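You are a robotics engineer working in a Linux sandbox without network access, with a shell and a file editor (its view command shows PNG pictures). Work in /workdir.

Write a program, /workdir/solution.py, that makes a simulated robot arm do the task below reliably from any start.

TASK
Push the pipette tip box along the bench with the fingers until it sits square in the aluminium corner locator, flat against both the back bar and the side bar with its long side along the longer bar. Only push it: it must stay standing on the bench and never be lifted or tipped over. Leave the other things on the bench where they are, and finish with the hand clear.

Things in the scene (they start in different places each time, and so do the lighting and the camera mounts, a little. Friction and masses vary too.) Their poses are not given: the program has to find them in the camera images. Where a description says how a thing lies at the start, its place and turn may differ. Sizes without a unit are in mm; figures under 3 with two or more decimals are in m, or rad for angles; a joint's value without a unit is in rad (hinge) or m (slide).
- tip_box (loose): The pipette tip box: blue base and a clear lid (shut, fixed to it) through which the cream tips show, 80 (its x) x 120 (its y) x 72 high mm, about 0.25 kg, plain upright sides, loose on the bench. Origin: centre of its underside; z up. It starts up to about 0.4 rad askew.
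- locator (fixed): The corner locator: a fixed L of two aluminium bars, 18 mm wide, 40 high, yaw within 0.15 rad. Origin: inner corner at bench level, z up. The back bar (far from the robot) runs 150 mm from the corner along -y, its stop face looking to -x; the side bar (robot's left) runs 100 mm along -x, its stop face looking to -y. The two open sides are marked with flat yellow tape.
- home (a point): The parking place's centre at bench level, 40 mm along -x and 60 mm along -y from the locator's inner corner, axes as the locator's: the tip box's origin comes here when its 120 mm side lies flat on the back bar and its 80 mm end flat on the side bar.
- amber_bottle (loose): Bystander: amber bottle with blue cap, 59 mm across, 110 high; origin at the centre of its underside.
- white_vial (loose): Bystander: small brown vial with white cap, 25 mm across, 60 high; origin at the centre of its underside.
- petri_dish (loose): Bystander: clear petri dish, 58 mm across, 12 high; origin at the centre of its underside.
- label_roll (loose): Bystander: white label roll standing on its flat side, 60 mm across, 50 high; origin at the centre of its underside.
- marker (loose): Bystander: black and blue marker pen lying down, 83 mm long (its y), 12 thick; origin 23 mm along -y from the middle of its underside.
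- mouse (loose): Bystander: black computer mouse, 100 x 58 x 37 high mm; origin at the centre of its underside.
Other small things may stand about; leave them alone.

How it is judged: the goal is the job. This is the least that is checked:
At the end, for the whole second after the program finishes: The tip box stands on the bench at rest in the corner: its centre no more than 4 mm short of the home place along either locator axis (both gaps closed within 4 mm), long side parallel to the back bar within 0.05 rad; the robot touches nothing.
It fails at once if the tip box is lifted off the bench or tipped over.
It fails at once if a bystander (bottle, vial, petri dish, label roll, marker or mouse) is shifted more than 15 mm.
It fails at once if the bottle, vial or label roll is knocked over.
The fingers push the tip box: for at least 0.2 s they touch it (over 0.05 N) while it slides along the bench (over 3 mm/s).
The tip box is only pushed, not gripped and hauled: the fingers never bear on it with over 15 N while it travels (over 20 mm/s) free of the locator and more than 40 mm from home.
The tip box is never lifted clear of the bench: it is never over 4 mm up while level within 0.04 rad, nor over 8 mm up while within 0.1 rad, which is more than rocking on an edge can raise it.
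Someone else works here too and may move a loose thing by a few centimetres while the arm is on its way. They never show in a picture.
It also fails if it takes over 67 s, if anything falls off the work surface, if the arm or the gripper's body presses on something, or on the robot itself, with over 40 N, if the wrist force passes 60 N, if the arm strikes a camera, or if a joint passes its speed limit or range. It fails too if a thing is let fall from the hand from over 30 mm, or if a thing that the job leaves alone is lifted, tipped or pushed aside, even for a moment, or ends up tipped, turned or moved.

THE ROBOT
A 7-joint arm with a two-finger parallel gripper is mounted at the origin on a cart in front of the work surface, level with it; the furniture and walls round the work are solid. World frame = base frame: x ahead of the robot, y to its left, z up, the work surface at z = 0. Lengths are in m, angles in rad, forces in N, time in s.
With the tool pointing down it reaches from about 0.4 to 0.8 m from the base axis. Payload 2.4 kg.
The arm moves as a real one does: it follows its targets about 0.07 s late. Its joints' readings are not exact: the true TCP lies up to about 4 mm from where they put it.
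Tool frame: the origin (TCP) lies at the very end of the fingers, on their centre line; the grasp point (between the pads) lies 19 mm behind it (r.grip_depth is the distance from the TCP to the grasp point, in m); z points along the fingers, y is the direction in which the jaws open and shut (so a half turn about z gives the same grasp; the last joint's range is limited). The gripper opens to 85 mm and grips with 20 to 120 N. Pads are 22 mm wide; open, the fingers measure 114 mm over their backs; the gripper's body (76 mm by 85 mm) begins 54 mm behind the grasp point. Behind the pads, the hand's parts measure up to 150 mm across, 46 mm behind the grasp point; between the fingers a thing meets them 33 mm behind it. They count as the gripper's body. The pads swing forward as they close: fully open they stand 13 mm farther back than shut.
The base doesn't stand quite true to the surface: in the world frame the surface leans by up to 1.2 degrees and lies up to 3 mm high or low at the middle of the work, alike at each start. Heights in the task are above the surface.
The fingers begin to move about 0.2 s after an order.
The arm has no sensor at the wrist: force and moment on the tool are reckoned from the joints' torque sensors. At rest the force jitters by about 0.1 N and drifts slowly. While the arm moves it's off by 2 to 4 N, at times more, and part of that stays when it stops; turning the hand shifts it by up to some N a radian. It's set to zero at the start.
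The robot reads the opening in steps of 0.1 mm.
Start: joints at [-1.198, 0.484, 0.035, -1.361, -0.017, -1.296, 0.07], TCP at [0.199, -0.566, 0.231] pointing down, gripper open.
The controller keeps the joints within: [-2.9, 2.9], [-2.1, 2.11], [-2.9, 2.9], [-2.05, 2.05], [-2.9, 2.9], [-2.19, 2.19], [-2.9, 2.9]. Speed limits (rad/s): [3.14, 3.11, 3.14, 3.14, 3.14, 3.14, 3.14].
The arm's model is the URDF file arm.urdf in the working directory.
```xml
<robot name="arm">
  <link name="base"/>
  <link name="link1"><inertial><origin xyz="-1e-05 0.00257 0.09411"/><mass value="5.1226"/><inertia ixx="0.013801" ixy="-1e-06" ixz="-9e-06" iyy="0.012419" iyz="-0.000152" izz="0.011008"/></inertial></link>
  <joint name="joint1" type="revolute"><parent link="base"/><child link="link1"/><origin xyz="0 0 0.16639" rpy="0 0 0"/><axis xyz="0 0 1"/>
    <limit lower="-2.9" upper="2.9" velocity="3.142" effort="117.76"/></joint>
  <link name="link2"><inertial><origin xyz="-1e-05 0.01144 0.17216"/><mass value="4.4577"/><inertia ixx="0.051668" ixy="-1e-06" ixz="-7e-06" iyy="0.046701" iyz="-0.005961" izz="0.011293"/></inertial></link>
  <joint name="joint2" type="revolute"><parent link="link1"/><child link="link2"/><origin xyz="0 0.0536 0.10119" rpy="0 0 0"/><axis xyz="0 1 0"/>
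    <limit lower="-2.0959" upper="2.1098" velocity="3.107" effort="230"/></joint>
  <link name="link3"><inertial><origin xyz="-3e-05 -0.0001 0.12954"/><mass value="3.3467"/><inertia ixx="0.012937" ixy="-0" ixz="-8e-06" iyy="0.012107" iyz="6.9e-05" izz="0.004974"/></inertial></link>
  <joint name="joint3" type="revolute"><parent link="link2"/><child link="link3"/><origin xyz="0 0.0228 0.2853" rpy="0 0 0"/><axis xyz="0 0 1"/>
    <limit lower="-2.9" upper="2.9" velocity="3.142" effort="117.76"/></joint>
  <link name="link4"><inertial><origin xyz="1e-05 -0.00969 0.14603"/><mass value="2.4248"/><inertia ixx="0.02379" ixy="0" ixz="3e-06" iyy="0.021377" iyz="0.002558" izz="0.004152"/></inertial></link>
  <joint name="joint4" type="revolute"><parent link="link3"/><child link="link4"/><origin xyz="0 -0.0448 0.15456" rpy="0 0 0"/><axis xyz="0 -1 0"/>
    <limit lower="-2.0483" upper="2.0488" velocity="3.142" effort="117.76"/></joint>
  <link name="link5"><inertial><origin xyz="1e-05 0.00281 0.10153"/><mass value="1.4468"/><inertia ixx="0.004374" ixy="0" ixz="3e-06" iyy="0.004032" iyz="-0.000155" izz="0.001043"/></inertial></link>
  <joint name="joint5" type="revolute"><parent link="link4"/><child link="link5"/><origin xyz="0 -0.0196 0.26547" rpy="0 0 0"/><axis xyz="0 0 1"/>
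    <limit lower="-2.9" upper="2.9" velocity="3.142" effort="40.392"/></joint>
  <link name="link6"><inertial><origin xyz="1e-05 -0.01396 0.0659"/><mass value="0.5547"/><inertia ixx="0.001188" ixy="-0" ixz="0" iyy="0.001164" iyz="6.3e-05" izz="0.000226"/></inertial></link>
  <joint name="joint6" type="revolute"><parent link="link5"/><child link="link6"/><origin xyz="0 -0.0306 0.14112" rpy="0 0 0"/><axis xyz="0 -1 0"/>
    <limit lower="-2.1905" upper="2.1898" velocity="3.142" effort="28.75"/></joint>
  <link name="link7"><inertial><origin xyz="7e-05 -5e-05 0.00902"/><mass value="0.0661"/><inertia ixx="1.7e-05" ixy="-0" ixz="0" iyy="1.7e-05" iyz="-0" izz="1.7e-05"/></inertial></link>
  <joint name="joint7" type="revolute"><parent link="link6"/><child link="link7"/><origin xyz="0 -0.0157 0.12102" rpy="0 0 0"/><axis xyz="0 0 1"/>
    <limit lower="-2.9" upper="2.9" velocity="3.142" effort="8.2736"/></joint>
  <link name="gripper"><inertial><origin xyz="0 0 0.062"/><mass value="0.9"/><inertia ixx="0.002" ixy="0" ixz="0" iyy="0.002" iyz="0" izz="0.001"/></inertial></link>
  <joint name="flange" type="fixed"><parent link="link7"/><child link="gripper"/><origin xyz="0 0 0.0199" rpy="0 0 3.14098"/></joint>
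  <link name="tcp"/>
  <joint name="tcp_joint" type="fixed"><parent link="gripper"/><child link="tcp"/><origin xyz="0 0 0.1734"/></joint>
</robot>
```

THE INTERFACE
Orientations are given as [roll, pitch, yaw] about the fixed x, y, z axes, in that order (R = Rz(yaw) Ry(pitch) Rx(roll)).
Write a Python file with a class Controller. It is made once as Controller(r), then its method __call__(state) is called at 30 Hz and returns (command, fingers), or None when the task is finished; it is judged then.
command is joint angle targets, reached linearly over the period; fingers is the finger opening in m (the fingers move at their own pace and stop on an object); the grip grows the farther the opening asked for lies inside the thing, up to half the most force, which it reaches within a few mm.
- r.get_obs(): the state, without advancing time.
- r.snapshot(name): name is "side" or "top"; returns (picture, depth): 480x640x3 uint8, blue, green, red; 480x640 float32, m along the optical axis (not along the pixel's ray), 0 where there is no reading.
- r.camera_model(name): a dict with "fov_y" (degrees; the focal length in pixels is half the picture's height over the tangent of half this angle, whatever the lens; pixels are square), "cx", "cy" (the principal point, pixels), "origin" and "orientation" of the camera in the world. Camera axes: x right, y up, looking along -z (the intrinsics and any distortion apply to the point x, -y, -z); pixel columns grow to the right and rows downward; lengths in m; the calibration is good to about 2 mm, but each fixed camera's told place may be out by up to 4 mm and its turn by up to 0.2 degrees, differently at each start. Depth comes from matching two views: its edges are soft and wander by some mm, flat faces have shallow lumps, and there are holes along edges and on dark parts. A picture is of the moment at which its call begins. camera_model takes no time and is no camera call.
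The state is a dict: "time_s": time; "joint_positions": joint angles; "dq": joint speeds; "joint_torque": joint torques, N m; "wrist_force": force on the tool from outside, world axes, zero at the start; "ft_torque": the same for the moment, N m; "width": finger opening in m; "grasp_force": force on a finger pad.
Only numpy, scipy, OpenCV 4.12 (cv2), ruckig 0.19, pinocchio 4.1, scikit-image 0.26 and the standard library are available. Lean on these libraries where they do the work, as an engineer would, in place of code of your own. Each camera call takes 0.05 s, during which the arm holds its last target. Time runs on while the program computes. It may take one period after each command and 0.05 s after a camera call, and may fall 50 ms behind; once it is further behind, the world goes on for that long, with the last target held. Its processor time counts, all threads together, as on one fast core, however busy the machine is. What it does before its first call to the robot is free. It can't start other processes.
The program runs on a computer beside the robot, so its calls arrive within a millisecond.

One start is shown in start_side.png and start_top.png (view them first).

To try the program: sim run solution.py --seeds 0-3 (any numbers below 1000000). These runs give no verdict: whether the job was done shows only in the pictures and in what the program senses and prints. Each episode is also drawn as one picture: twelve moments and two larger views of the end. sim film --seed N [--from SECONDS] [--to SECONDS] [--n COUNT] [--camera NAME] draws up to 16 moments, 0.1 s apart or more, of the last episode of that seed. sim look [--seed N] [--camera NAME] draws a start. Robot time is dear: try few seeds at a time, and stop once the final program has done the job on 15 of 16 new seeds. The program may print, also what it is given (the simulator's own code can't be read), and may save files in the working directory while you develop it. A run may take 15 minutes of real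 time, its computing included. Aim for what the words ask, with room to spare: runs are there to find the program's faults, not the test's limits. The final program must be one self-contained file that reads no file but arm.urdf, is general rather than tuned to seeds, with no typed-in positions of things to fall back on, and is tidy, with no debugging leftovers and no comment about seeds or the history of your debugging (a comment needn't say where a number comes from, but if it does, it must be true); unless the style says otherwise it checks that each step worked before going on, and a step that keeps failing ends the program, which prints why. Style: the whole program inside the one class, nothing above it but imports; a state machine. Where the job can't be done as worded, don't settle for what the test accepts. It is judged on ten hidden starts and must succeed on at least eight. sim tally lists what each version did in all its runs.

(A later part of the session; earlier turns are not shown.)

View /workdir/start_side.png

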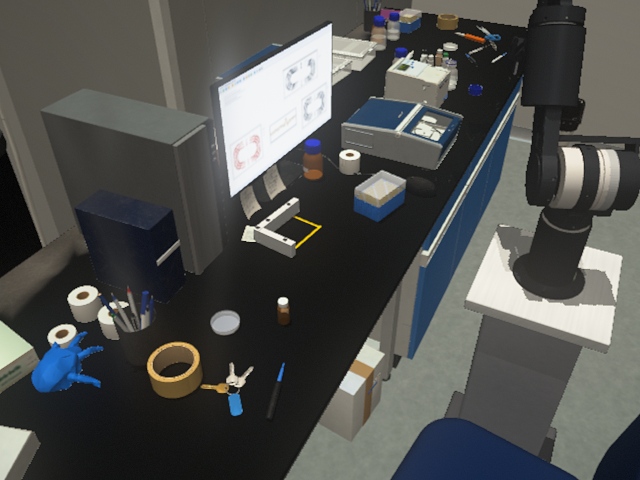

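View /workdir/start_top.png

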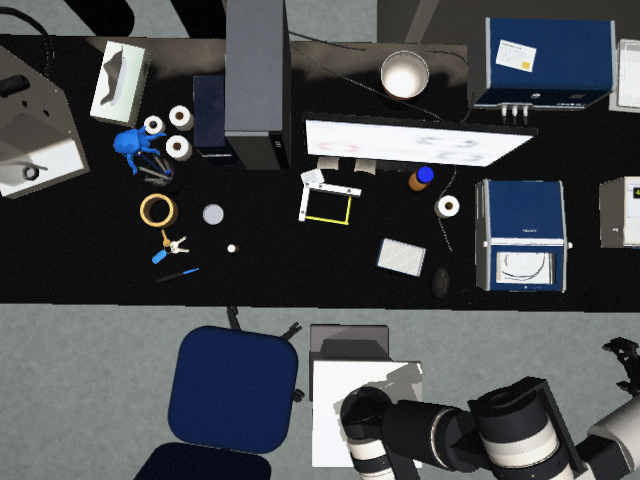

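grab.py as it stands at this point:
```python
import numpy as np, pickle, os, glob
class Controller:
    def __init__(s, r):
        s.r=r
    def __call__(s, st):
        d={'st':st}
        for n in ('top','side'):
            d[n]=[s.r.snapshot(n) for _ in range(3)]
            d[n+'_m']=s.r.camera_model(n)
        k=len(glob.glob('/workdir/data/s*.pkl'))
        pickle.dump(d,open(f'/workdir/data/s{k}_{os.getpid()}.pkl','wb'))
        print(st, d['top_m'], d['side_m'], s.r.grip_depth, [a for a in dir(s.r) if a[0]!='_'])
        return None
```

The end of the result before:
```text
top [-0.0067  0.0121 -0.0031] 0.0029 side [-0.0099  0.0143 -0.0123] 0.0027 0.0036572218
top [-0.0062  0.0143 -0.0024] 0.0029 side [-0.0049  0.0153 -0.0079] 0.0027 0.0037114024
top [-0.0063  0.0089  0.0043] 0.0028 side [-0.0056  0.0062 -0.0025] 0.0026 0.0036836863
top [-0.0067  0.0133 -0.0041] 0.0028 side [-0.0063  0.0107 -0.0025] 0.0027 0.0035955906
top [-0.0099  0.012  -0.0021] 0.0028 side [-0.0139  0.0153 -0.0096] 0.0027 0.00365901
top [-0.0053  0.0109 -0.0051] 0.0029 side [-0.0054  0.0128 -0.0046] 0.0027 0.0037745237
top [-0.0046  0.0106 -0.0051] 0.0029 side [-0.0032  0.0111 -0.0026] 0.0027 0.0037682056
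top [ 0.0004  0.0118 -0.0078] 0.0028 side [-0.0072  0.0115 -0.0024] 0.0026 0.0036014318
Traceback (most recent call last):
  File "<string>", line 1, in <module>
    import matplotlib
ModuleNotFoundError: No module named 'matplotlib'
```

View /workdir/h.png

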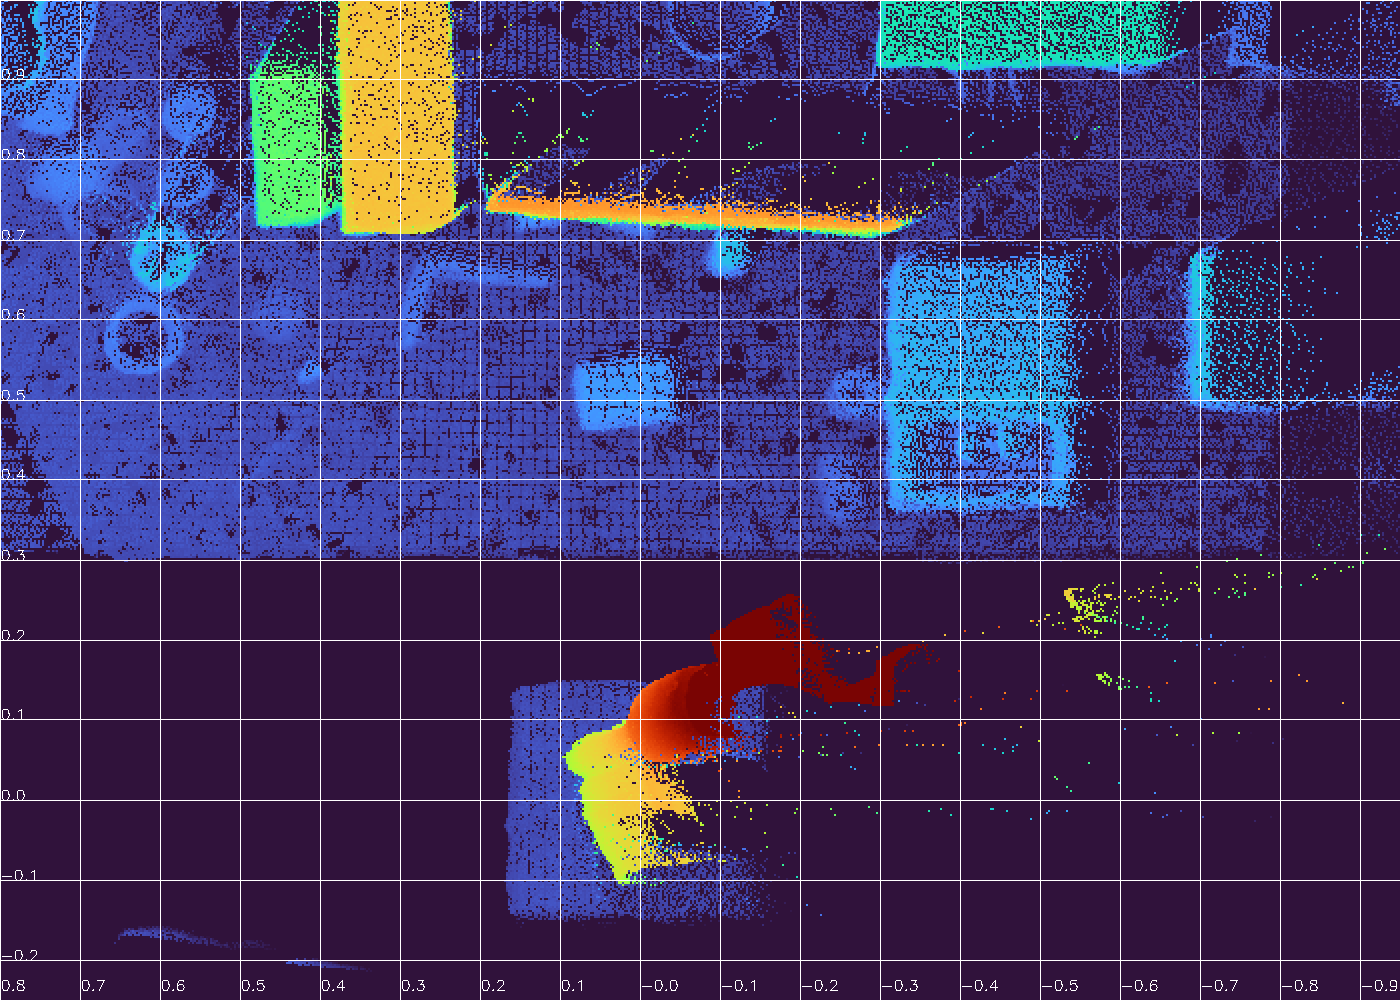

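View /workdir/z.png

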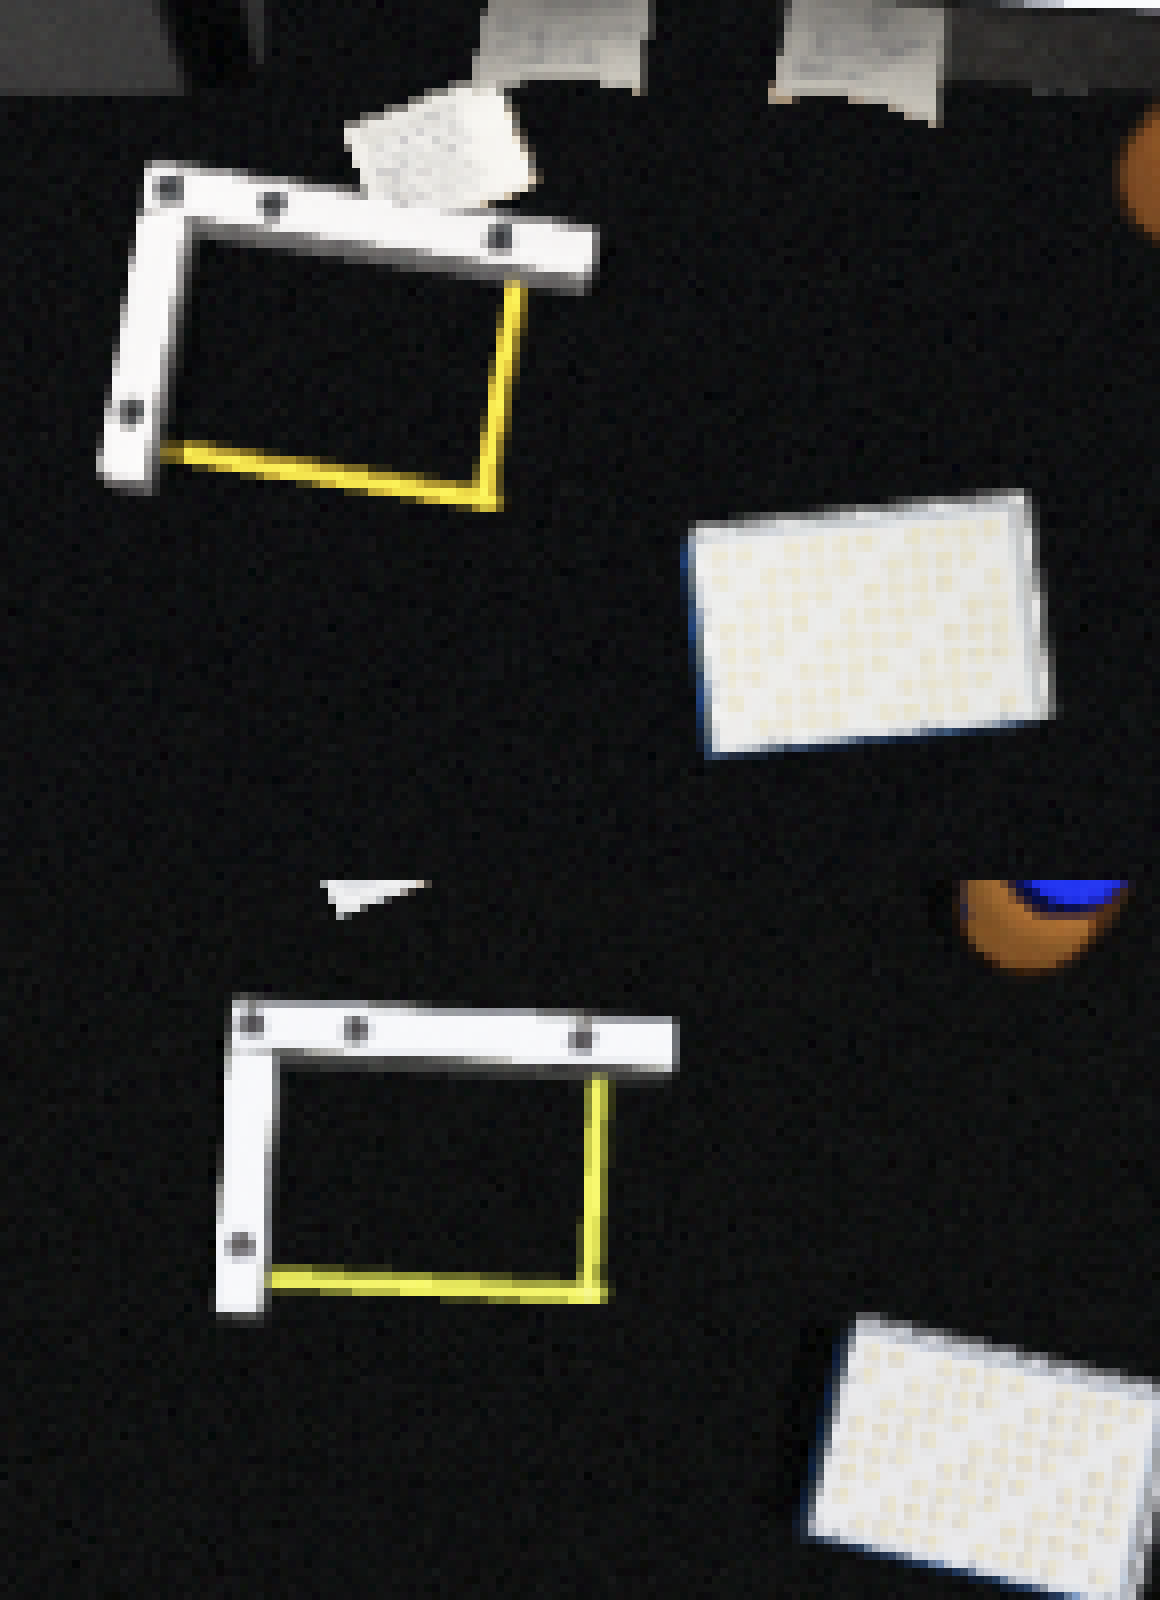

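```bash
cd /workdir; cat > k.py <<'E'
import numpy as np, pinocchio as pin
from scipy.optimize import minimize
from scipy.spatial.transform import Rotation as R
m=pin.buildModelFromUrdf('arm.urdf');d=m.createData();fid=m.getFrameId('tcp')
def fk(q):
    pin.framesForwardKinematics(m,d,q);return d.oMf[fid].copy()
q0=np.array([-1.198, 0.484, 0.035, -1.361, -0.017, -1.296, 0.07]);print(fk(q0))
for lim in (0.01,.4,.8,1.2,1.6):
 for y in (0,.12,.2):
  out=[]
  for tilt in (0,.1,.2,.3):
    Rt=R.from_rotvec([0,-tilt,0]).as_matrix()@np.diag([-1,1,-1.])
    def con(q):
        M=fk(q);return np.r_[M.translation[1]-y,M.translation[2]-.028,pin.log3(Rt.T@M.rotation)]
    best=None
    for s in(-1,1):
      b=[(-2.8,2.8),(-2,2),(-lim,lim),(-2.02,0),(-2.8,2.8),(-2.15,2.15),(-2.8,2.8)]
      r=minimize(lambda q:fk(q).translation[0],[.3-s*lim/2,.3,s*lim/2,-1.9,0,-1,.3],bounds=b,constraints={'type':'eq','fun':con},method='SLSQP')
      if r.success and(best is None or r.fun<best.fun):best=r
    out.append(round(best.fun,3))
  print(lim,y,out,best.x.round(2))
E
python3 k.py
```

```text
  R =
    0.332535    -0.943091  0.000274659
    -0.94309    -0.332535 -0.000842391
 0.000885785  2.10969e-05           -1
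  p =  0.199518 -0.565989   0.23157

Traceback (most recent call last):
  File "/workdir/k.py", line 20, in <module>
    out.append(round(best.fun,3))
                     ^^^^^^^^
AttributeError: 'NoneType' object has no attribute 'fun'
```

```bash
cd /workdir; sed -i 's/np.diag(\[-1,1,-1.\])/np.diag([1,-1,-1.])/' k.py; python3 k.py
```

```text
  R =
    0.332535    -0.943091  0.000274659
    -0.94309    -0.332535 -0.000842391
 0.000885785  2.10969e-05           -1
  p =  0.199518 -0.565989   0.23157

0.01 0 [np.float64(0.445), np.float64(0.477), np.float64(0.51), np.float64(0.543)] [ 0.08  0.49 -0.01 -2.02 -0.05 -0.33  0.13]
0.01 0.12 [np.float64(0.429), np.float64(0.463), np.float64(0.499), np.float64(0.536)] [ 0.34  0.51 -0.01 -2.02 -0.28 -0.34  0.59]
0.01 0.2 [np.float64(0.398), np.float64(0.434), np.float64(0.471), np.float64(0.511)] [ 0.52  0.51 -0.01 -2.02 -0.4  -0.37  0.87]
0.4 0 [np.float64(0.409), np.float64(0.439), np.float64(0.469), np.float64(0.496)] [ 0.4   0.54 -0.4  -2.02  0.52 -0.36 -0.38]
0.4 0.12 [np.float64(0.391), np.float64(0.424), np.float64(0.456), np.float64(0.488)] [ 0.7   0.56 -0.4  -2.02  0.29 -0.33  0.13]
0.4 0.2 [np.float64(0.357), np.float64(0.391), np.float64(0.426), np.float64(0.461)] [ 0.91  0.57 -0.4  -2.02  0.14 -0.34  0.47]
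0.8 0 [np.float64(0.376), np.float64(0.405), np.float64(0.433), np.float64(0.461)] [ 0.69  0.69 -0.8  -2.02  1.06 -0.51 -0.83]
0.8 0.12 [np.float64(0.356), np.float64(0.386), np.float64(0.416), np.float64(0.445)] [ 1.03  0.7  -0.8  -2.02  0.92 -0.46 -0.38]
0.8 0.2 [np.float64(0.318), np.float64(0.35), np.float64(0.381), np.float64(0.411)] [ 1.27  0.72 -0.8  -2.02  0.79 -0.44 -0.03]
1.2 0 [np.float64(0.353), np.float64(0.383), np.float64(0.413), np.float64(0.443)] [ 0.88  1.03 -1.2  -2.02  1.49 -0.88 -1.1 ]
1.2 0.12 [np.float64(0.332), np.float64(0.362), np.float64(0.392), np.float64(0.423)] [ 1.24  1.04 -1.2  -2.02  1.42 -0.81 -0.72]
1.2 0.2 [np.float64(0.291), np.float64(0.321), np.float64(0.352), np.float64(0.383)] [ 1.49  1.06 -1.2  -2.02  1.35 -0.77 -0.41]
1.6 0 [np.float64(0.347), np.float64(0.378), np.float64(0.409), np.float64(0.441)] [ 0.91  1.32 -1.42 -2.02  1.69 -1.19 -1.16]
1.6 0.12 [np.float64(0.326), np.float64(0.357), np.float64(0.388), np.float64(0.42)] [ 1.26  1.36 -1.44 -2.02  1.65 -1.14 -0.8 ]
1.6 0.2 [np.float64(0.284), np.float64(0.315), np.float64(0.347), np.float64(0.378)] [ 1.52  1.4  -1.46 -2.02  1.61 -1.13 -0.53]
```

```bash
cd /workdir; cat > solution.py <<'E'
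import itertools
from types import SimpleNamespace

import cv2
import numpy as np
import pinocchio as pin
import ruckig
from scipy.optimize import least_squares, lsq_linear


class Controller:
    """Pushes the tip box into the corner locator with two spread fingertips.

    The box is steered towards the side bar by its end face, seated on the back bar by its
    near face and then slid along that bar onto the side bar. Pushes go in short steps with a
    look after each; seating ends on force and is confirmed by the cameras.

    Each state is a method that may queue motion and returns the next state, which runs when
    that motion is over:

        survey -> choose -> recheck -> engage -> steer (repeats) -> seat -> seated -> withdraw
        withdraw -> inspect -> choose -> ... -> verify -> end;  any state -> give_up -> end

    Once the locator is found, poses are in its frame. A flat pose is (x, y, yaw) and a solid
    is the pair of opposite corners of a cuboid.
    """

    DT = 1 / 30
    DEADLINE = 62.0
    MAX_SETBACKS = 4
    MAX_PUSHES = 9

    BOX = np.array([[[-0.04, -0.06, 0.0], [0.04, 0.06, 0.072]]])
    BARS = np.array([[[0.0, -0.15, 0.0], [0.018, 0.018, 0.04]],
                     [[-0.1, 0.0, 0.0], [0.018, 0.018, 0.04]]])
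    HOME = np.array([-0.04, -0.06])
    GAP_OK = 0.002
    YAW_OK = 0.025

    # The patch of bench that is searched, in the robot's frame, and the search grid's pitch.
    SEARCH = np.array([[0.32, -0.4], [0.76, 0.5]])
    CELL = 0.003

    # Faces to push on: the direction of the push in the box's frame, and the face's distance
    # from the box's centre.
    FACES = {"near": (0.0, 0.04), "end": (np.pi / 2, 0.06), "far": (np.pi, 0.04)}
    # Ways to hold the hand, best first: contact height, and lean away from the box.
    STANCES = ((0.026, 0.24), (0.030, 0.12), (0.034, 0.04))
    HIGH_STANCE = (0.050, 0.12)
    PAD_HALF_WIDTH = 0.011
    HOVER = 0.105
    STANDOFF = 0.016
    BACK_LANE_GAP = 0.022
    SIDE_LANE_GAP = 0.016
    SEAT_FROM = 0.008
    CLEARANCE_GOOD = 0.012
    CLEARANCE_LEAST = 0.005

    # Sliding model: lever of the bench's friction about the box's centre, and the most
    # sideways force asked of the fingertips as a share of the forward force.
    FRICTION_RADIUS = 0.07
    MAX_SIDE_FORCE = 0.35
    PLAN_PITCH = 0.015
    PITCHES_PER_STEP = 3

    JOINT_LIMITS = np.array([2.9, 2.1, 2.9, 2.05, 2.9, 2.19, 2.9]) - 0.02
    JOINT_SPEED = 1.3
    BUMP_FORCE = 13.0
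    SEAT_FORCE = 8.0

    def __init__(self, r):
        self.model = pin.buildModelFromUrdf("arm.urdf")
        self.data = self.model.createData()
        self.tcp = self.model.getFrameId("tcp")
        self.r = r
        self.obs = r.get_obs()
        self.q = np.array(self.obs["joint_positions"], float)
        self.opening = 0.05
        self.frame = pin.SE3.Identity()
        self.cameras = {name: self.make_camera(r.camera_model(name)) for name in ("top", "side")}
        self.box = None
        self.clutter = None
        self.push = None
        self.queue = []
        self.guard = None
        self.felt = False
        self.pushes = 0
        self.setbacks = 0
        self.state = self.survey

    def __call__(self, state):
        self.obs = state
        if self.queue and self.guard and self.guard(state["wrist_force"]):
            self.queue, self.felt = [], True
        while not self.queue:
            if self.state is None:
                return None
            self.guard = None
            try:
                self.state = self.state()
            except RuntimeError as error:
                print(f"Giving up at {state['time_s']:.1f} s: {error}")
                self.queue = []
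                self.state = None if self.state == self.give_up else self.give_up
            self.felt = False
        self.q = self.queue.pop(0)
        return self.q, self.opening

    # ---------------------------------------------------------------- states

    def survey(self):
        """Find the bench, the locator, the box and everything else that stands about."""
        self.level_bench()
        views = self.take_views()
        rough = self.match(views["top"], self.BARS, self.SEARCH, np.arange(-0.24, 0.25, 0.04), 0.015, 0.06)
        fits = [None if rough is None else self.fit_outline([view], self.BARS, rough) for view in views.values()]
        if any(fit is None for fit in fits):
            return self.setback("the locator was not found", self.survey)
        box = self.match(views["top"], self.BOX, self.SEARCH, np.arange(-0.8, 0.81, 0.05), 0.052, 0.095)
        if box is None:
            return self.setback("the tip box was not found", self.survey)
        # Each camera is placed by its own sight of the locator, so that the two agree.
        for camera, fit in zip(self.cameras.values(), fits):
            camera.pose = self.flat(fit).inverse() * camera.pose
        locator = self.flat(fits[0])
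        self.frame = self.frame * locator
        self.box = np.r_[locator.actInv(np.r_[box[:2], 0.0])[:2], box[2] - fits[0][2]]
        return self.inspect

    def inspect(self):
        """Look at the scene with the hand off the box."""
        if not self.look(map_clutter=True):
            return self.setback("the tip box can't be seen", self.inspect)
        return self.choose

    def choose(self):
        """Pick the next push and go to hover over its start, or move clear if none is needed."""
        if self.is_home():
            self.move_clear()
            return self.verify
        if self.pushes >= self.MAX_PUSHES:
            raise RuntimeError(f"the box is not home after {self.pushes} pushes ({self.report()})")
        self.check_time()
        self.push = next(filter(None, map(self.fit_hand, self.useful_pushes())), None)
        if self.push is None:
            return self.setback("no push is both within reach and clear of other things", self.inspect)
        self.opening = self.push.opening
        hover = self.raised(self.push.start, self.HOVER)
        height = self.hand().translation[2]
        if height > self.HOVER + 0.02:
            self.move(self.raised(hover, height), 0.35)
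        self.move(hover, 0.2)
        return self.recheck

    def recheck(self):
        """Make sure that nothing was moved on the way here, then lower the fingers."""
        planned = self.box
        if not self.look(map_clutter=True):
            return self.setback("the tip box can't be seen from over it", self.recheck)
        moved = np.linalg.norm((self.box - planned) * [1, 1, 0.06]) > 0.005
        if moved or self.clearance(self.push.sweep, self.opening) < self.CLEARANCE_LEAST:
            return self.setback("things have moved since the push was planned", self.choose)
        self.pushes += 1
        self.move(self.push.start, 0.06)
        self.guard_force(self.BUMP_FORCE)
        return self.engage

    def engage(self):
        """Bring the fingertips up to the box."""
        if self.felt:
            return self.setback("the fingers met something on the way down", self.withdraw)
        if not self.look() or not self.fingers_in_place(self.STANDOFF):
            return self.setback("the box is not in front of the fingers", self.withdraw)
        if self.push.seats and self.remaining(self.push, self.box) < self.PLAN_PITCH:
            return self.seat
        self.move(self.advanced(self.STANDOFF + 0.002), 0.04)
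        self.guard_force(self.BUMP_FORCE)
        return self.steer

    def steer(self):
        """Push one step along a path planned afresh from where the box is seen to be."""
        push = self.push
        if self.felt:
            return self.setback("the box is blocked", self.withdraw)
        if not self.look() or not self.fingers_in_place(0.0):
            return self.setback("the fingers have lost the box", self.withdraw)
        self.check_time()
        if self.remaining(push, self.box) < 0.005:
            return self.seat if push.seats else self.withdraw
        path = self.plan_slide(push, self.box)
        if not push.seats and self.snags(path):
            return self.setback("the box is heading into the locator", self.withdraw)
        goal = path[min(self.PITCHES_PER_STEP, len(path) - 1)]
        # The hand goes as far as its spot on the box should go, whatever the camera's offset.
        start, target = (self.hand_on_face(push, pose) for pose in (self.box, goal))
        target.translation = target.translation + np.r_[(self.hand().translation - start.translation)[:2], 0.0]
        self.move(target, 0.07)
        self.guard_force(self.BUMP_FORCE)
        return self.steer

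    def seat(self):
        """Creep on, square to the bar, until the bar pushes back."""
        push = self.push
        direction = self.heading(push.face)
        travel = (self.HOME - self.box[:2]) @ direction[:2] + max(self.finger_offset()[0], 0.0) + 0.012
        target = self.hand_on_face(push, np.r_[self.HOME, 0.0])
        target.translation = self.hand().translation + travel * (direction + push.drift)
        self.move(target, 0.014)
        self.guard_force(self.SEAT_FORCE, direction)
        return self.seated

    def seated(self):
        if not self.felt:
            return self.setback("no bar was felt behind the box", self.withdraw)
        return self.withdraw

    def withdraw(self):
        self.back_off()
        return self.inspect

    def verify(self):
        """Confirm the result with nothing in the cameras' way."""
        if not self.look(map_clutter=True):
            return self.setback("the tip box can't be seen at the end", self.verify)
        if not self.is_home():
            return self.setback("the box is not home after all", self.choose)
        print(f"Done at {self.obs['time_s']:.1f} s after {self.pushes} pushes: {self.report()}")
        return None

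    def give_up(self):
        if self.push is not None and self.hand().translation[2] < self.HOVER - 0.005:
            self.back_off()
        return None

    def setback(self, why, next_state):
        """Note a step that did not work; too many of them end the program."""
        self.setbacks += 1
        if self.setbacks > self.MAX_SETBACKS:
            raise RuntimeError(why)
        print(f"Setback at {self.obs['time_s']:.1f} s: {why}")
        return next_state

    def check_time(self):
        if self.obs["time_s"] > self.DEADLINE:
            raise RuntimeError(f"out of time ({self.report()})")

    def is_home(self):
        return np.all(self.HOME - self.box[:2] < self.GAP_OK) and abs(self.box[2]) < self.YAW_OK

    def report(self):
        back, side = 1000 * (self.HOME - self.box[:2])
        return f"back gap {back:.1f} mm, side gap {side:.1f} mm, askew {self.box[2]:.3f} rad"

    # ---------------------------------------------------------------- push planning

    def useful_pushes(self):
        """The pushes that would bring the box nearer to being home, best first."""
        def push(face, goal, opening, seats=False, shift=0.0, drift=(0.0, 0.0, 0.0)):
            return SimpleNamespace(face=face, goal=np.array(goal), opening=opening, seats=seats,
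                                   shift=shift, drift=np.array(drift))

        x, y, yaw = self.box
        back_gap, side_gap = self.HOME - self.box[:2]
        lane_x, lane_y = self.HOME - [self.BACK_LANE_GAP, self.SIDE_LANE_GAP]
        if side_gap < 2 * self.SIDE_LANE_GAP:
            if back_gap > self.GAP_OK or abs(yaw) > self.YAW_OK:
                goal = [self.HOME[0] - self.SEAT_FROM, lane_y if back_gap > 0.02 else y]
                return [push("near", goal, 0.06, seats=True, shift=-0.004)]
            # The fingers keep away from the back bar, and their drift keeps the box on it.
            return [push("end", [x, y], 0.028, seats=True, shift=0.003, drift=(0.03, 0.0, 0.0))]
        along = push("end", [lane_x, lane_y], 0.048)
        pull_back = push("far", [min(x - 0.035, lane_x - 0.015), y], 0.05)
        if self.snags(self.plan_slide(along, self.box)):
            return [pull_back]
        step_aside = [push("near", [min(x + 0.05, lane_x), y], 0.06)] if x < lane_x - 0.025 else []
        return [along, *step_aside, pull_back]

    def fit_hand(self, push):
        """Complete a push with a stance that is within reach and clear; None if there is none."""
        path = self.plan_slide(push, self.box)
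        stances = self.STANCES
        if push.seats:
            path = np.vstack([path, np.r_[self.HOME[0], path[-1, 1], 0.0]])
            if push.face == "end":
                path[-1, 1] = self.HOME[1]
        elif push.face == "end":
            stances += (self.HIGH_STANCE,)
        best, best_clearance = None, self.CLEARANCE_LEAST
        for height, lean in stances:
            trial = SimpleNamespace(**vars(push), height=height, lean=lean)
            trial.start = self.hand_on_face(trial, self.box, self.STANDOFF)
            trial.sweep = [self.raised(trial.start, z) for z in np.linspace(self.HOVER, height, 4)]
            trial.sweep += [self.hand_on_face(trial, pose) for pose in path]
            if self.joint_path([self.hand(), *trial.sweep], self.q, 0.04) is None:
                continue
            clearance = self.clearance(trial.sweep, push.opening)
            if clearance >= self.CLEARANCE_GOOD:
                return trial
            if clearance > best_clearance:
                best, best_clearance = trial, clearance
        return best

    def remaining(self, push, pose):
        return (push.goal - pose[:2]) @ self.heading(push.face)[:2]

    def plan_slide(self, push, pose):
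        """Flat poses that take the box to the push's goal, square, with both fingers on it.

        A force (1, side) acting at (-depth, offset) in the frame of the push moves the box
        along (1, side) and turns it by -(depth * side + offset) / FRICTION_RADIUS**2 per
        metre. Both inputs are bounded, so the small-angle problem is bounded least squares.
        """
        angle, depth = self.FACES[push.face]
        length = self.remaining(push, pose)
        if length <= 0:
            return pose[None]
        n = int(np.ceil(length / self.PLAN_PITCH))
        ds = length / n
        reach = push.opening / 2
        running = np.tril(np.ones((n, n)))
        side = np.hstack([np.eye(n) * self.MAX_SIDE_FORCE, np.zeros((n, n))])
        offset = np.hstack([np.zeros((n, n)), np.eye(n) * reach])
        turn = -(depth * side + offset) * ds / self.FRICTION_RADIUS ** 2
        yaw = running @ turn
        stray = running @ (yaw - turn / 2 + side) * ds
        stray_0 = (pose[:2] - push.goal) @ [-np.sin(angle), np.cos(angle)] + pose[2] * ds * np.arange(1, n + 1)
        yaw_0 = np.full(n, pose[2])
        rows = [(stray + depth * yaw, stray_0 + depth * yaw_0),
                (stray - depth * yaw, stray_0 - depth * yaw_0),
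                (4 * stray[-1:], 4 * stray_0[-1:]),
                (yaw[-1:] * 1.5, yaw_0[-1:] * 1.5),
                (0.008 * np.eye(2 * n), np.zeros(2 * n))]
        inputs = lsq_linear(np.vstack([a for a, _ in rows]), -np.concatenate([b for _, b in rows]),
                            bounds=(-1, 1), method="bvls").x
        path = [pose]
        for slip, turned in zip(side @ inputs, turn @ inputs):
            course = angle + path[-1][2] + turned / 2 + np.arctan(slip)
            run = ds / max(np.cos(course - angle), 0.6)
            path.append(path[-1] + [run * np.cos(course), run * np.sin(course), turned])
        return np.array(path)

    def snags(self, path):
        """Whether the box would run into a bar along this path."""
        rim = self.rim(self.BOX) * [1, 1, 0]
        gaps = [self.distance(self.place(pose, rim), self.BARS) for pose in path]
        return min(gaps) < min(0.005, gaps[0] - 0.001)

    def heading(self, face):
        angle = self.FACES[face][0]
        return np.array([np.cos(angle), np.sin(angle), 0.0])

    def hand_on_face(self, push, pose, standoff=0.0):
        """The tool's pose with the fingertips' leading edges on, or short of, the box's face."""
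        angle, depth = self.FACES[push.face]
        contact = self.flat(pose + [0, 0, angle]) * pin.SE3(
            pin.rpy.rpyToMatrix(np.pi, -push.lean, 0.0), np.array([-depth - standoff, push.shift, push.height]))
        pads_back = 0.013 * (push.opening / 0.085) ** 2
        half_turn = 0.0 if push.face == "near" else np.pi
        return contact * pin.SE3(pin.rpy.rpyToMatrix(0.0, 0.0, half_turn),
                                 np.array([-self.PAD_HALF_WIDTH, 0.0, pads_back]))

    def finger_offset(self):
        """How far the fingertips are short of, and to the side of, their spot on the box."""
        error = self.hand_on_face(self.push, self.box).translation - self.hand().translation
        return self.flat([0, 0, self.box[2] + self.FACES[self.push.face][0]]).actInv(error)[:2]

    def fingers_in_place(self, standoff):
        return np.all(np.abs(self.finger_offset() - [standoff, 0.0]) < 0.013)

    def hand_solids(self, opening):
        """Fingertips, finger links, knuckles, body and wrist in the tool's frame."""
        half = opening / 2
        parts = [(0.012, half + 0.013, 0.0, 0.025), (0.014, half + 0.025, 0.025, 0.05),
                 (0.02, 0.075, 0.05, 0.12), (0.04, 0.045, 0.07, 0.18), (0.06, 0.06, 0.18, 0.38)]
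        return np.array([[[-x, -y, -far], [x, y, -near]] for x, y, near, far in parts])

    def clearance(self, poses, opening):
        """The least distance between the hand in these poses and anything but the box."""
        points = self.clutter[self.clutter[..., 2] > 0.014] + [0, 0, 0.004]
        spots = np.array([pose.translation[:2] for pose in poses])
        close = np.all((points[:, :2] > spots.min(0) - 0.18) & (points[:, :2] < spots.max(0) + 0.18), axis=1)
        points = np.vstack([points[close][::2], self.rim(self.BARS)])
        solids = self.hand_solids(opening)
        return min(self.distance((points - pose.translation) @ pose.rotation, solids) for pose in poses)

    # ---------------------------------------------------------------- perception

    @staticmethod
    def make_camera(model):
        """A camera in OpenCV's axes, with the ray through each of its pixels."""
        focal = 240 / np.tan(np.radians(model["fov_y"]) / 2)
        centre = np.array([model["cx"], model["cy"]])
        rotation = pin.rpy.rpyToMatrix(*map(float, model["orientation"])) @ np.diag([1.0, -1.0, -1.0])
        pixels = np.dstack(np.meshgrid(np.arange(640), np.arange(480)))
        rays = np.dstack([(pixels - centre) / focal, np.ones((480, 640))]).astype(np.float32)
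        return SimpleNamespace(focal=focal, centre=centre, rays=rays,
                               pose=pin.SE3(rotation, np.array(model["origin"], float)))

    @staticmethod
    def project(camera, points):
        local = (points - camera.pose.translation) @ camera.pose.rotation
        return local[..., :2] / local[..., 2:] * camera.focal + camera.centre

    @staticmethod
    def sample(image, pixels, interpolation=cv2.INTER_LINEAR):
        return cv2.remap(image, pixels.astype(np.float32), None, interpolation)

    def take_views(self):
        shots = {name: self.r.snapshot(name) for name in self.cameras}
        views = {}
        for name, (picture, depth) in shots.items():
            camera = self.cameras[name]
            depth = cv2.medianBlur(depth, 5)
            points = cv2.transform(camera.rays * depth[..., None], camera.pose.homogeneous[:3])
            blue, _, red = cv2.split(picture)
            # White, grey and blue are bright in this tone; the bench and the yellow tape are dark.
            tone = cv2.subtract(blue, cv2.subtract(red, blue) // 2).astype(np.float32)
            views[name] = SimpleNamespace(camera=camera, points=points, read=depth > 0, tone=tone,
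                                          hidden=np.zeros(depth.shape, np.uint8))
        return views

    def level_bench(self):
        """Move the working frame, and each camera's sight of the bench, onto the bench."""
        middle = self.SEARCH.mean(0)
        planes = []
        for view in self.take_views().values():
            points = view.points[view.read][::5]
            inside = np.all((points[:, :2] > self.SEARCH[0]) & (points[:, :2] < self.SEARCH[1]), axis=1)
            points = points[inside & (np.abs(points[:, 2]) < 0.03)]
            if len(points) < 500:
                raise RuntimeError("the bench can't be seen")
            terms = np.c_[points[:, :2] - middle, np.ones(len(points))]
            planes.append(least_squares(lambda p: terms @ p - points[:, 2], np.zeros(3),
                                        loss="cauchy", f_scale=0.004).x)
        slope_x, slope_y, height = np.mean(planes, axis=0)
        bench = pin.SE3(pin.rpy.rpyToMatrix(slope_y, -slope_x, 0.0), np.r_[middle, np.clip(height, -0.003, 0.003)])
        shift = self.flat([*-middle, 0.0])
        self.frame = self.frame * bench * shift
        for camera, (slope_x, slope_y, height) in zip(self.cameras.values(), planes):
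            seen = pin.SE3(pin.rpy.rpyToMatrix(slope_y, -slope_x, 0.0), np.r_[middle, height])
            camera.pose = (seen * shift).inverse() * camera.pose

    def look(self, map_clutter=False):
        """Update the box's pose and, if asked, the map of other things. False if it isn't seen."""
        views = self.take_views()
        hand = self.hand()
        arm = self.corners(self.hand_solids(self.opening)) @ hand.rotation.T + hand.translation
        for view in views.values():
            view.hidden[view.read & (view.points[..., 2] > 0.135)] = 1
            self.paint(view.hidden, view.camera, arm)
        top = views["top"]
        behind_arm = cv2.dilate(top.hidden, np.ones((11, 11), np.uint8)) > 0
        area = self.box[:2] + np.array([[-0.2], [0.2]])
        rough = self.match(top, self.BOX, area, self.box[2] + np.arange(-0.6, 0.61, 0.05), 0.052, 0.095)
        if rough is None:
            return False
        for view in views.values():
            self.paint(view.hidden, view.camera, self.corners(self.BARS))
        box = self.fit_outline(views.values(), self.BOX, rough)
        if box is None:
            return False
        self.box = box
        if map_clutter:
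            self.map_clutter(top, behind_arm)
        return True

    def map_clutter(self, view, behind_arm):
        """Keep one point per pixel of the top camera; what the arm hides stays as last seen."""
        known = np.zeros(view.read.shape, np.uint8)
        self.paint(known, view.camera, self.place(self.box, self.corners(self.BOX)))
        self.paint(known, view.camera, self.corners(self.BARS))
        known = cv2.dilate(known, np.ones((9, 9), np.uint8)) > 0
        if self.clutter is None:
            ahead = view.points @ self.frame.rotation[0] + self.frame.translation[0] > self.SEARCH[0, 0]
            self.clutter = view.points * (view.read & ahead & ~known)[..., None]
            self.mapped = ahead
        else:
            fresh = view.read & self.mapped & ~behind_arm & ~known
            self.clutter[fresh] = view.points[fresh]

    def paint(self, mask, camera, solids_corners):
        for pixels in self.project(camera, solids_corners):
            cv2.fillConvexPoly(mask, cv2.convexHull(np.rint(pixels).astype(np.int32)), 1)

    def match(self, view, solids, area, yaws, low, high):
        """Rough flat pose of solids whose bright top reads between two heights, or None."""
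        xs, ys = (np.arange(a, b, self.CELL) for a, b in area.T)
        cells = np.dstack(np.meshgrid(xs, ys, [solids[0, 1, 2]], indexing="ij"))
        pixels = self.project(view.camera, cells)
        height = view.points[..., 2]
        on = view.read & (height > low) & (height < high) & (view.tone > 80)
        off = ~on & (~view.read | (height < high))
        evidence = self.sample((on * 1.0 - off).astype(np.float32) * (view.hidden == 0), pixels)

        radius = int(np.linalg.norm(self.corners(solids)[..., :2], axis=-1).max() / self.CELL) + 5
        evidence = np.pad(evidence, radius)
        best_score, best = 0.35, None
        for yaw in yaws:
            inside = np.zeros((2 * radius + 1, 2 * radius + 1), np.uint8)
            for corners in self.place([0, 0, yaw], self.corners(solids)):
                outline = np.rint(16 * (corners[:, 1::-1] / self.CELL + radius)).astype(np.int32)
                cv2.fillConvexPoly(inside, cv2.convexHull(outline), 1, shift=4)
            around = cv2.dilate(inside, np.ones((7, 7), np.uint8)) - inside
            template = (inside / inside.sum() - around / around.sum()).astype(np.float32) / 2
            _, score, _, (column, row) = cv2.minMaxLoc(cv2.matchTemplate(evidence, template, cv2.TM_CCORR))
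            if score > best_score:
                best_score, best = score, np.array([xs[row], ys[column], yaw])
        return best

    def fit_outline(self, views, solids, pose):
        """Refine a flat pose so that the solids' outlines lie on the pictures' edges, or None."""
        for _ in range(4):
            edges = [self.find_edges(view, solids, pose) for view in views]

            def misfit(trial):
                errors = [np.sum((self.project(camera, self.place(trial, points)) - found) * normals, axis=1)
                          for camera, points, normals, found in edges]
                return np.concatenate([*errors, (trial - pose) * [50, 50, 3]])

            fit = least_squares(misfit, pose, loss="cauchy", f_scale=0.5, x_scale=[1, 1, 15], xtol=1e-4)
            pose = fit.x
        return pose if np.sum(np.abs(fit.fun) < 1.0) > 30 else None

    def find_edges(self, view, solids, pose):
        """Points on the solids' outline, its normals, and the nearest bright-to-dark edges."""
        points, normals = [], []
        for corners in self.corners(solids):
            pixels = self.project(view.camera, self.place(pose, corners))
            hull = cv2.convexHull(pixels.astype(np.float32), returnPoints=False).ravel()
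            for a, b in zip(hull, np.roll(hull, -1)):
                run = pixels[b] - pixels[a]
                length = np.linalg.norm(run)
                shares = np.arange(2.0, length - 2.0, 1.5) / length
                points.append(corners[a] + np.outer(shares, corners[b] - corners[a]))
                normals.append(np.tile([run[1] / length, -run[0] / length], (len(shares), 1)))
        points, normals = np.vstack(points), np.vstack(normals)
        pitch = 0.25
        steps = np.arange(-4.0, 4.01, pitch)
        pixels = self.project(view.camera, self.place(pose, points))
        across = pixels[:, None] + steps[:, None] * normals[:, None]
        profile = self.sample(view.tone, across)
        dark = profile[:, -3:].mean(1)
        rows = np.arange(len(points))

        def last_above(level):
            return len(steps) - 1 - np.argmax(profile[:, ::-1] > level[:, None], axis=1)

        foot = last_above(dark + 25)
        half = (profile[rows, np.maximum(foot - 4, 0)] + dark) / 2
        edge = np.minimum(last_above(half), len(steps) - 2)
        drop = profile[rows, edge] - profile[rows, edge + 1]
        offset = steps[edge] + pitch * (profile[rows, edge] - half) / np.maximum(drop, 1.0)
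        free = ~self.sample(view.hidden, across[:, 8:], cv2.INTER_NEAREST).any(1)
        good = free & (dark < 70) & (half > dark + 15) & (np.abs(offset) < 3.0)
        return view.camera, points[good], normals[good], (pixels + offset[:, None] * normals)[good]

    # ---------------------------------------------------------------- geometry

    @staticmethod
    def flat(pose):
        return pin.SE3(pin.rpy.rpyToMatrix(0.0, 0.0, float(pose[2])), np.array([pose[0], pose[1], 0.0]))

    def place(self, pose, points):
        frame = self.flat(pose)
        return points @ frame.rotation.T + frame.translation

    @staticmethod
    def raised(pose, height):
        return pin.SE3(pose.rotation, np.r_[pose.translation[:2], height])

    @staticmethod
    def corners(solids):
        return np.array([list(itertools.product(*solid.T)) for solid in solids])

    def rim(self, solids):
        """Points along the solids' upper edges."""
        tops = self.corners(solids)[:, [1, 3, 7, 5]]
        return np.linspace(tops, np.roll(tops, 1, axis=1), 40).reshape(-1, 3)

    @staticmethod
    def distance(points, solids):
        return min(np.linalg.norm(points - np.clip(points, low, high), axis=1).min() for low, high in solids)

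    # ---------------------------------------------------------------- motion

    def last_target(self):
        return self.queue[-1] if self.queue else self.q

    def hand(self):
        """The tool's pose once the queued motion is over."""
        pin.framesForwardKinematics(self.model, self.data, self.last_target())
        return self.frame.inverse() * self.data.oMf[self.tcp]

    def advanced(self, distance):
        """The tool's pose moved along the direction in which it pushes."""
        hand = self.hand()
        forward = hand.rotation[:, 0] * [1, 1, 0]
        forward *= np.sign(forward @ self.heading(self.push.face)) / np.linalg.norm(forward)
        return pin.SE3(hand.rotation, hand.translation + distance * forward)

    def back_off(self):
        self.move(self.advanced(-0.008), 0.05, settle=0)
        self.move(self.raised(self.hand(), self.HOVER), 0.2)

    def move_clear(self):
        """Go up and towards the robot's right, out of both cameras' sight of the locator."""
        hand = self.hand()
        self.move(pin.SE3(hand.rotation, np.r_[self.HOME + [-0.06, -0.2], 0.22]), 0.25)

    def guard_force(self, limit, direction=None):
        """Stop the queued motion if the force grows by this much, or by this much against a direction."""
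        rest = np.array(self.r.get_obs()["wrist_force"])
        if direction is None:
            self.guard = lambda force: np.linalg.norm(force - rest) > limit
        else:
            self.guard = lambda force: (rest - force) @ (self.frame.rotation @ direction) > limit

    def inverse_kinematics(self, pose, q):
        """Joint angles near q for a tool pose, or None. The elbow swings out to reach close in."""
        goal = self.frame * pose
        wrist = goal.act(np.array([0.0, 0.0, -0.314]))
        free = [0, 1, 3, 4, 5, 6]
        q = q.copy()
        q[2] = np.interp(np.hypot(*wrist[:2]), [0.36, 0.40, 0.50], [-1.2, -0.8, 0.0])
        for _ in range(30):
            pin.framesForwardKinematics(self.model, self.data, q)
            error = pin.log6(self.data.oMf[self.tcp].actInv(goal)).vector
            if np.linalg.norm(error) < 1e-5:
                return q if np.all(np.abs(q) < self.JOINT_LIMITS) else None
            jacobian = pin.computeFrameJacobian(self.model, self.data, q, self.tcp)[:, free]
            step = np.linalg.lstsq(jacobian, error)[0]
            q[free] += step * min(1.0, 0.3 / np.abs(step).max())
        return None

    def joint_path(self, poses, q, pitch):
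        """Joint angles along straight lines through the tool poses, or None if out of reach."""
        path = [q]
        for a, b in itertools.pairwise(poses):
            run, turn = b.translation - a.translation, pin.log3(a.rotation.T @ b.rotation)
            count = int(max(np.linalg.norm(run), 0.1 * np.linalg.norm(turn)) / pitch) + 1
            for share in np.arange(1, count + 1) / count:
                pose = pin.SE3(a.rotation @ pin.exp3(share * turn), a.translation + share * run)
                path.append(self.inverse_kinematics(pose, path[-1]))
                if path[-1] is None:
                    return None
        return np.array(path)

    def move(self, target, speed, settle=5):
        """Queue a straight, smooth move of the tool, then some periods at rest."""
        start = self.hand()
        path = self.joint_path([start, target], self.last_target(), 0.006)
        if path is None:
            raise RuntimeError("a move is out of the arm's reach")
        duration = max(np.linalg.norm(target.translation - start.translation) / speed,
                       np.abs(np.diff(path, axis=0)).max() * (len(path) - 1) / self.JOINT_SPEED, self.DT)
        ramp = 0.12 + speed
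        timing = ruckig.InputParameter(1)
        timing.target_position = [duration]
        timing.max_velocity, timing.max_acceleration, timing.max_jerk = [1.0], [1 / ramp], [3 / ramp ** 2]
        profile = ruckig.Trajectory(1)
        ruckig.Ruckig(1).calculate(timing, profile)
        times = np.arange(self.DT, profile.duration + (settle + 1) * self.DT, self.DT)
        progress = [profile.at_time(min(t, profile.duration))[0][0] for t in times]
        knots = np.linspace(0.0, duration, len(path))
        self.queue += list(np.transpose([np.interp(progress, knots, joint) for joint in path.T]))
E
cat > off.py <<'E'
import pickle,glob,time,numpy as np,cv2,sys
from solution import Controller
np.set_printoptions(precision=4,suppress=True)
class Rb:
    def __init__(s,d): s.d=d;s.k={'top':0,'side':0}
    def get_obs(s): return s.d['st']
    def camera_model(s,n): return s.d[n+'_m']
    def snapshot(s,n): s.k[n]+=1; return s.d[n][s.k[n]%3]
if __name__=='__main__':
 cv2.setNumThreads(1)
 for f in sorted(glob.glob('data/s*.pkl')):
    d=pickle.load(open(f,'rb'));c=Controller(Rb(d))
    t=time.process_time();c.survey();t1=time.process_time();ok=c.look(True);t2=time.process_time()
    print(f,'loc',c.frame.translation,round(np.arctan2(c.frame.rotation[1,0],c.frame.rotation[0,0]),3),'box',c.box,'world',c.frame.act(np.r_[c.box[:2],0]),ok,round(t1-t,2),round(t2-t1,2))
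    V=c.take_views()
    print('   per cam diff',[ (c.fit_outline([v],c.BOX,c.box)-c.box)*1000 for v in V.values()])
    t=time.process_time();s=c.choose();p=c.push
    print('   ',s.__name__,p and (p.face,p.height,p.lean,c.clearance(p.sweep,p.opening),c.plan_slide(p,c.box)[-1]),len(c.queue)/30,round(time.process_time()-t,2))
E
OMP_NUM_THREADS=1 python3 off.py
```

```text
data/s0_937.pkl loc [ 0.6652  0.265  -0.001 ] -0.152 box [-0.1125 -0.2684  0.2537] world [ 0.5134  0.0168 -0.0033] True 0.28 0.09
   per cam diff [array([0.8049, 0.1323, 4.6062]), array([-0.8167,  0.5221, -3.216 ])]
    recheck ('end', 0.026, 0.24, np.float64(0.02105688788741905), array([-0.0697, -0.076 , -0.    ])) 4.766666666666667 0.09
data/s1_940.pkl loc [ 0.6101  0.26   -0.0004] -0.127 box [-0.0569 -0.2617 -0.2054] world [ 0.5205  0.0077 -0.0035] True 0.32 0.07
   per cam diff [array([-0.2721, -1.3112,  2.7669]), array([-0.2163,  1.2269, -1.3389])]
    recheck ('end', 0.026, 0.24, np.float64(0.013494157329208544), array([-0.0619, -0.076 , -0.    ])) 4.733333333333333 0.06
data/s2_942.pkl loc [0.5983 0.1889 0.0026] 0.05 box [-0.0696 -0.2259 -0.3261] world [ 0.54   -0.0403  0.0011] True 0.31 0.09
   per cam diff [array([0.2324, 0.0842, 5.346 ]), array([-0.129 ,  0.1084, -6.2277])]
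    recheck ('end', 0.026, 0.24, np.float64(0.012537915555720197), array([-0.0609, -0.076 , -0.    ])) 4.533333333333333 0.07
data/s3_938.pkl loc [0.5513 0.279  0.0005] 0.134 box [-0.0692 -0.2726 -0.0048] world [ 0.5191 -0.0004 -0.0026] True 0.31 0.07
   per cam diff [array([-0.0237, -0.5655,  3.3498]), array([-0.1143,  0.5628, -0.7654])]
    recheck ('end', 0.026, 0.24, np.float64(0.013581493755503717), array([-0.062, -0.076,  0.   ])) 4.7 0.07
data/s4_976.pkl loc [ 0.5582  0.2325 -0.0009] 0.021 box [-0.0935 -0.2109  0.1731] world [ 0.4691  0.0196 -0.0029] True 0.24 0.06
   per cam diff [array([-0.3116, -0.2477,  2.4878]), array([ 0.0353,  0.2441, -0.5044])]
    recheck ('end', 0.026, 0.24, np.float64(0.017166262188205137), array([-0.0658, -0.076 ,  0.0015])) 4.7 0.05
data/s5_979.pkl loc [ 0.6023  0.2164 -0.0015] -0.068 box [-0.143  -0.2718 -0.1841] world [ 0.441  -0.045  -0.0035] True 0.24 0.09
   per cam diff [array([ 0.4408, -0.2902,  2.1709]), array([-0.5191,  0.7949, -2.1104])]
    recheck ('end', 0.034, 0.04, np.float64(0.01611353334749447), array([-0.0564, -0.076 ,  0.    ])) 4.3 0.1
data/s6_982.pkl loc [ 0.5751  0.2474 -0.0007] 0.111 box [-0.1098 -0.1632 -0.4042] world [ 0.484   0.0732 -0.0023] True 0.27 0.07
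   per cam diff [array([-0.3423, -0.9578,  2.4954]), array([ 0.0435,  0.7138, -4.8413])]
    recheck ('end', 0.03, 0.12, np.float64(0.013143206173647056), array([-0.0583, -0.076 ,  0.    ])) 4.866666666666666 0.07
data/s7_985.pkl loc [ 0.569   0.2269 -0.0011] 0.015 box [-0.054  -0.2386 -0.2908] world [ 0.5184 -0.0125 -0.0036] True 0.16 0.06
   per cam diff [array([-0.5718, -1.6225,  1.0025]), array([-0.0319,  1.1911,  2.2509])]
    recheck ('far', 0.03, 0.12, np.float64(0.02631185168900975), array([-0.089 , -0.2204, -0.0166])) 5.066666666666666 0.08
```

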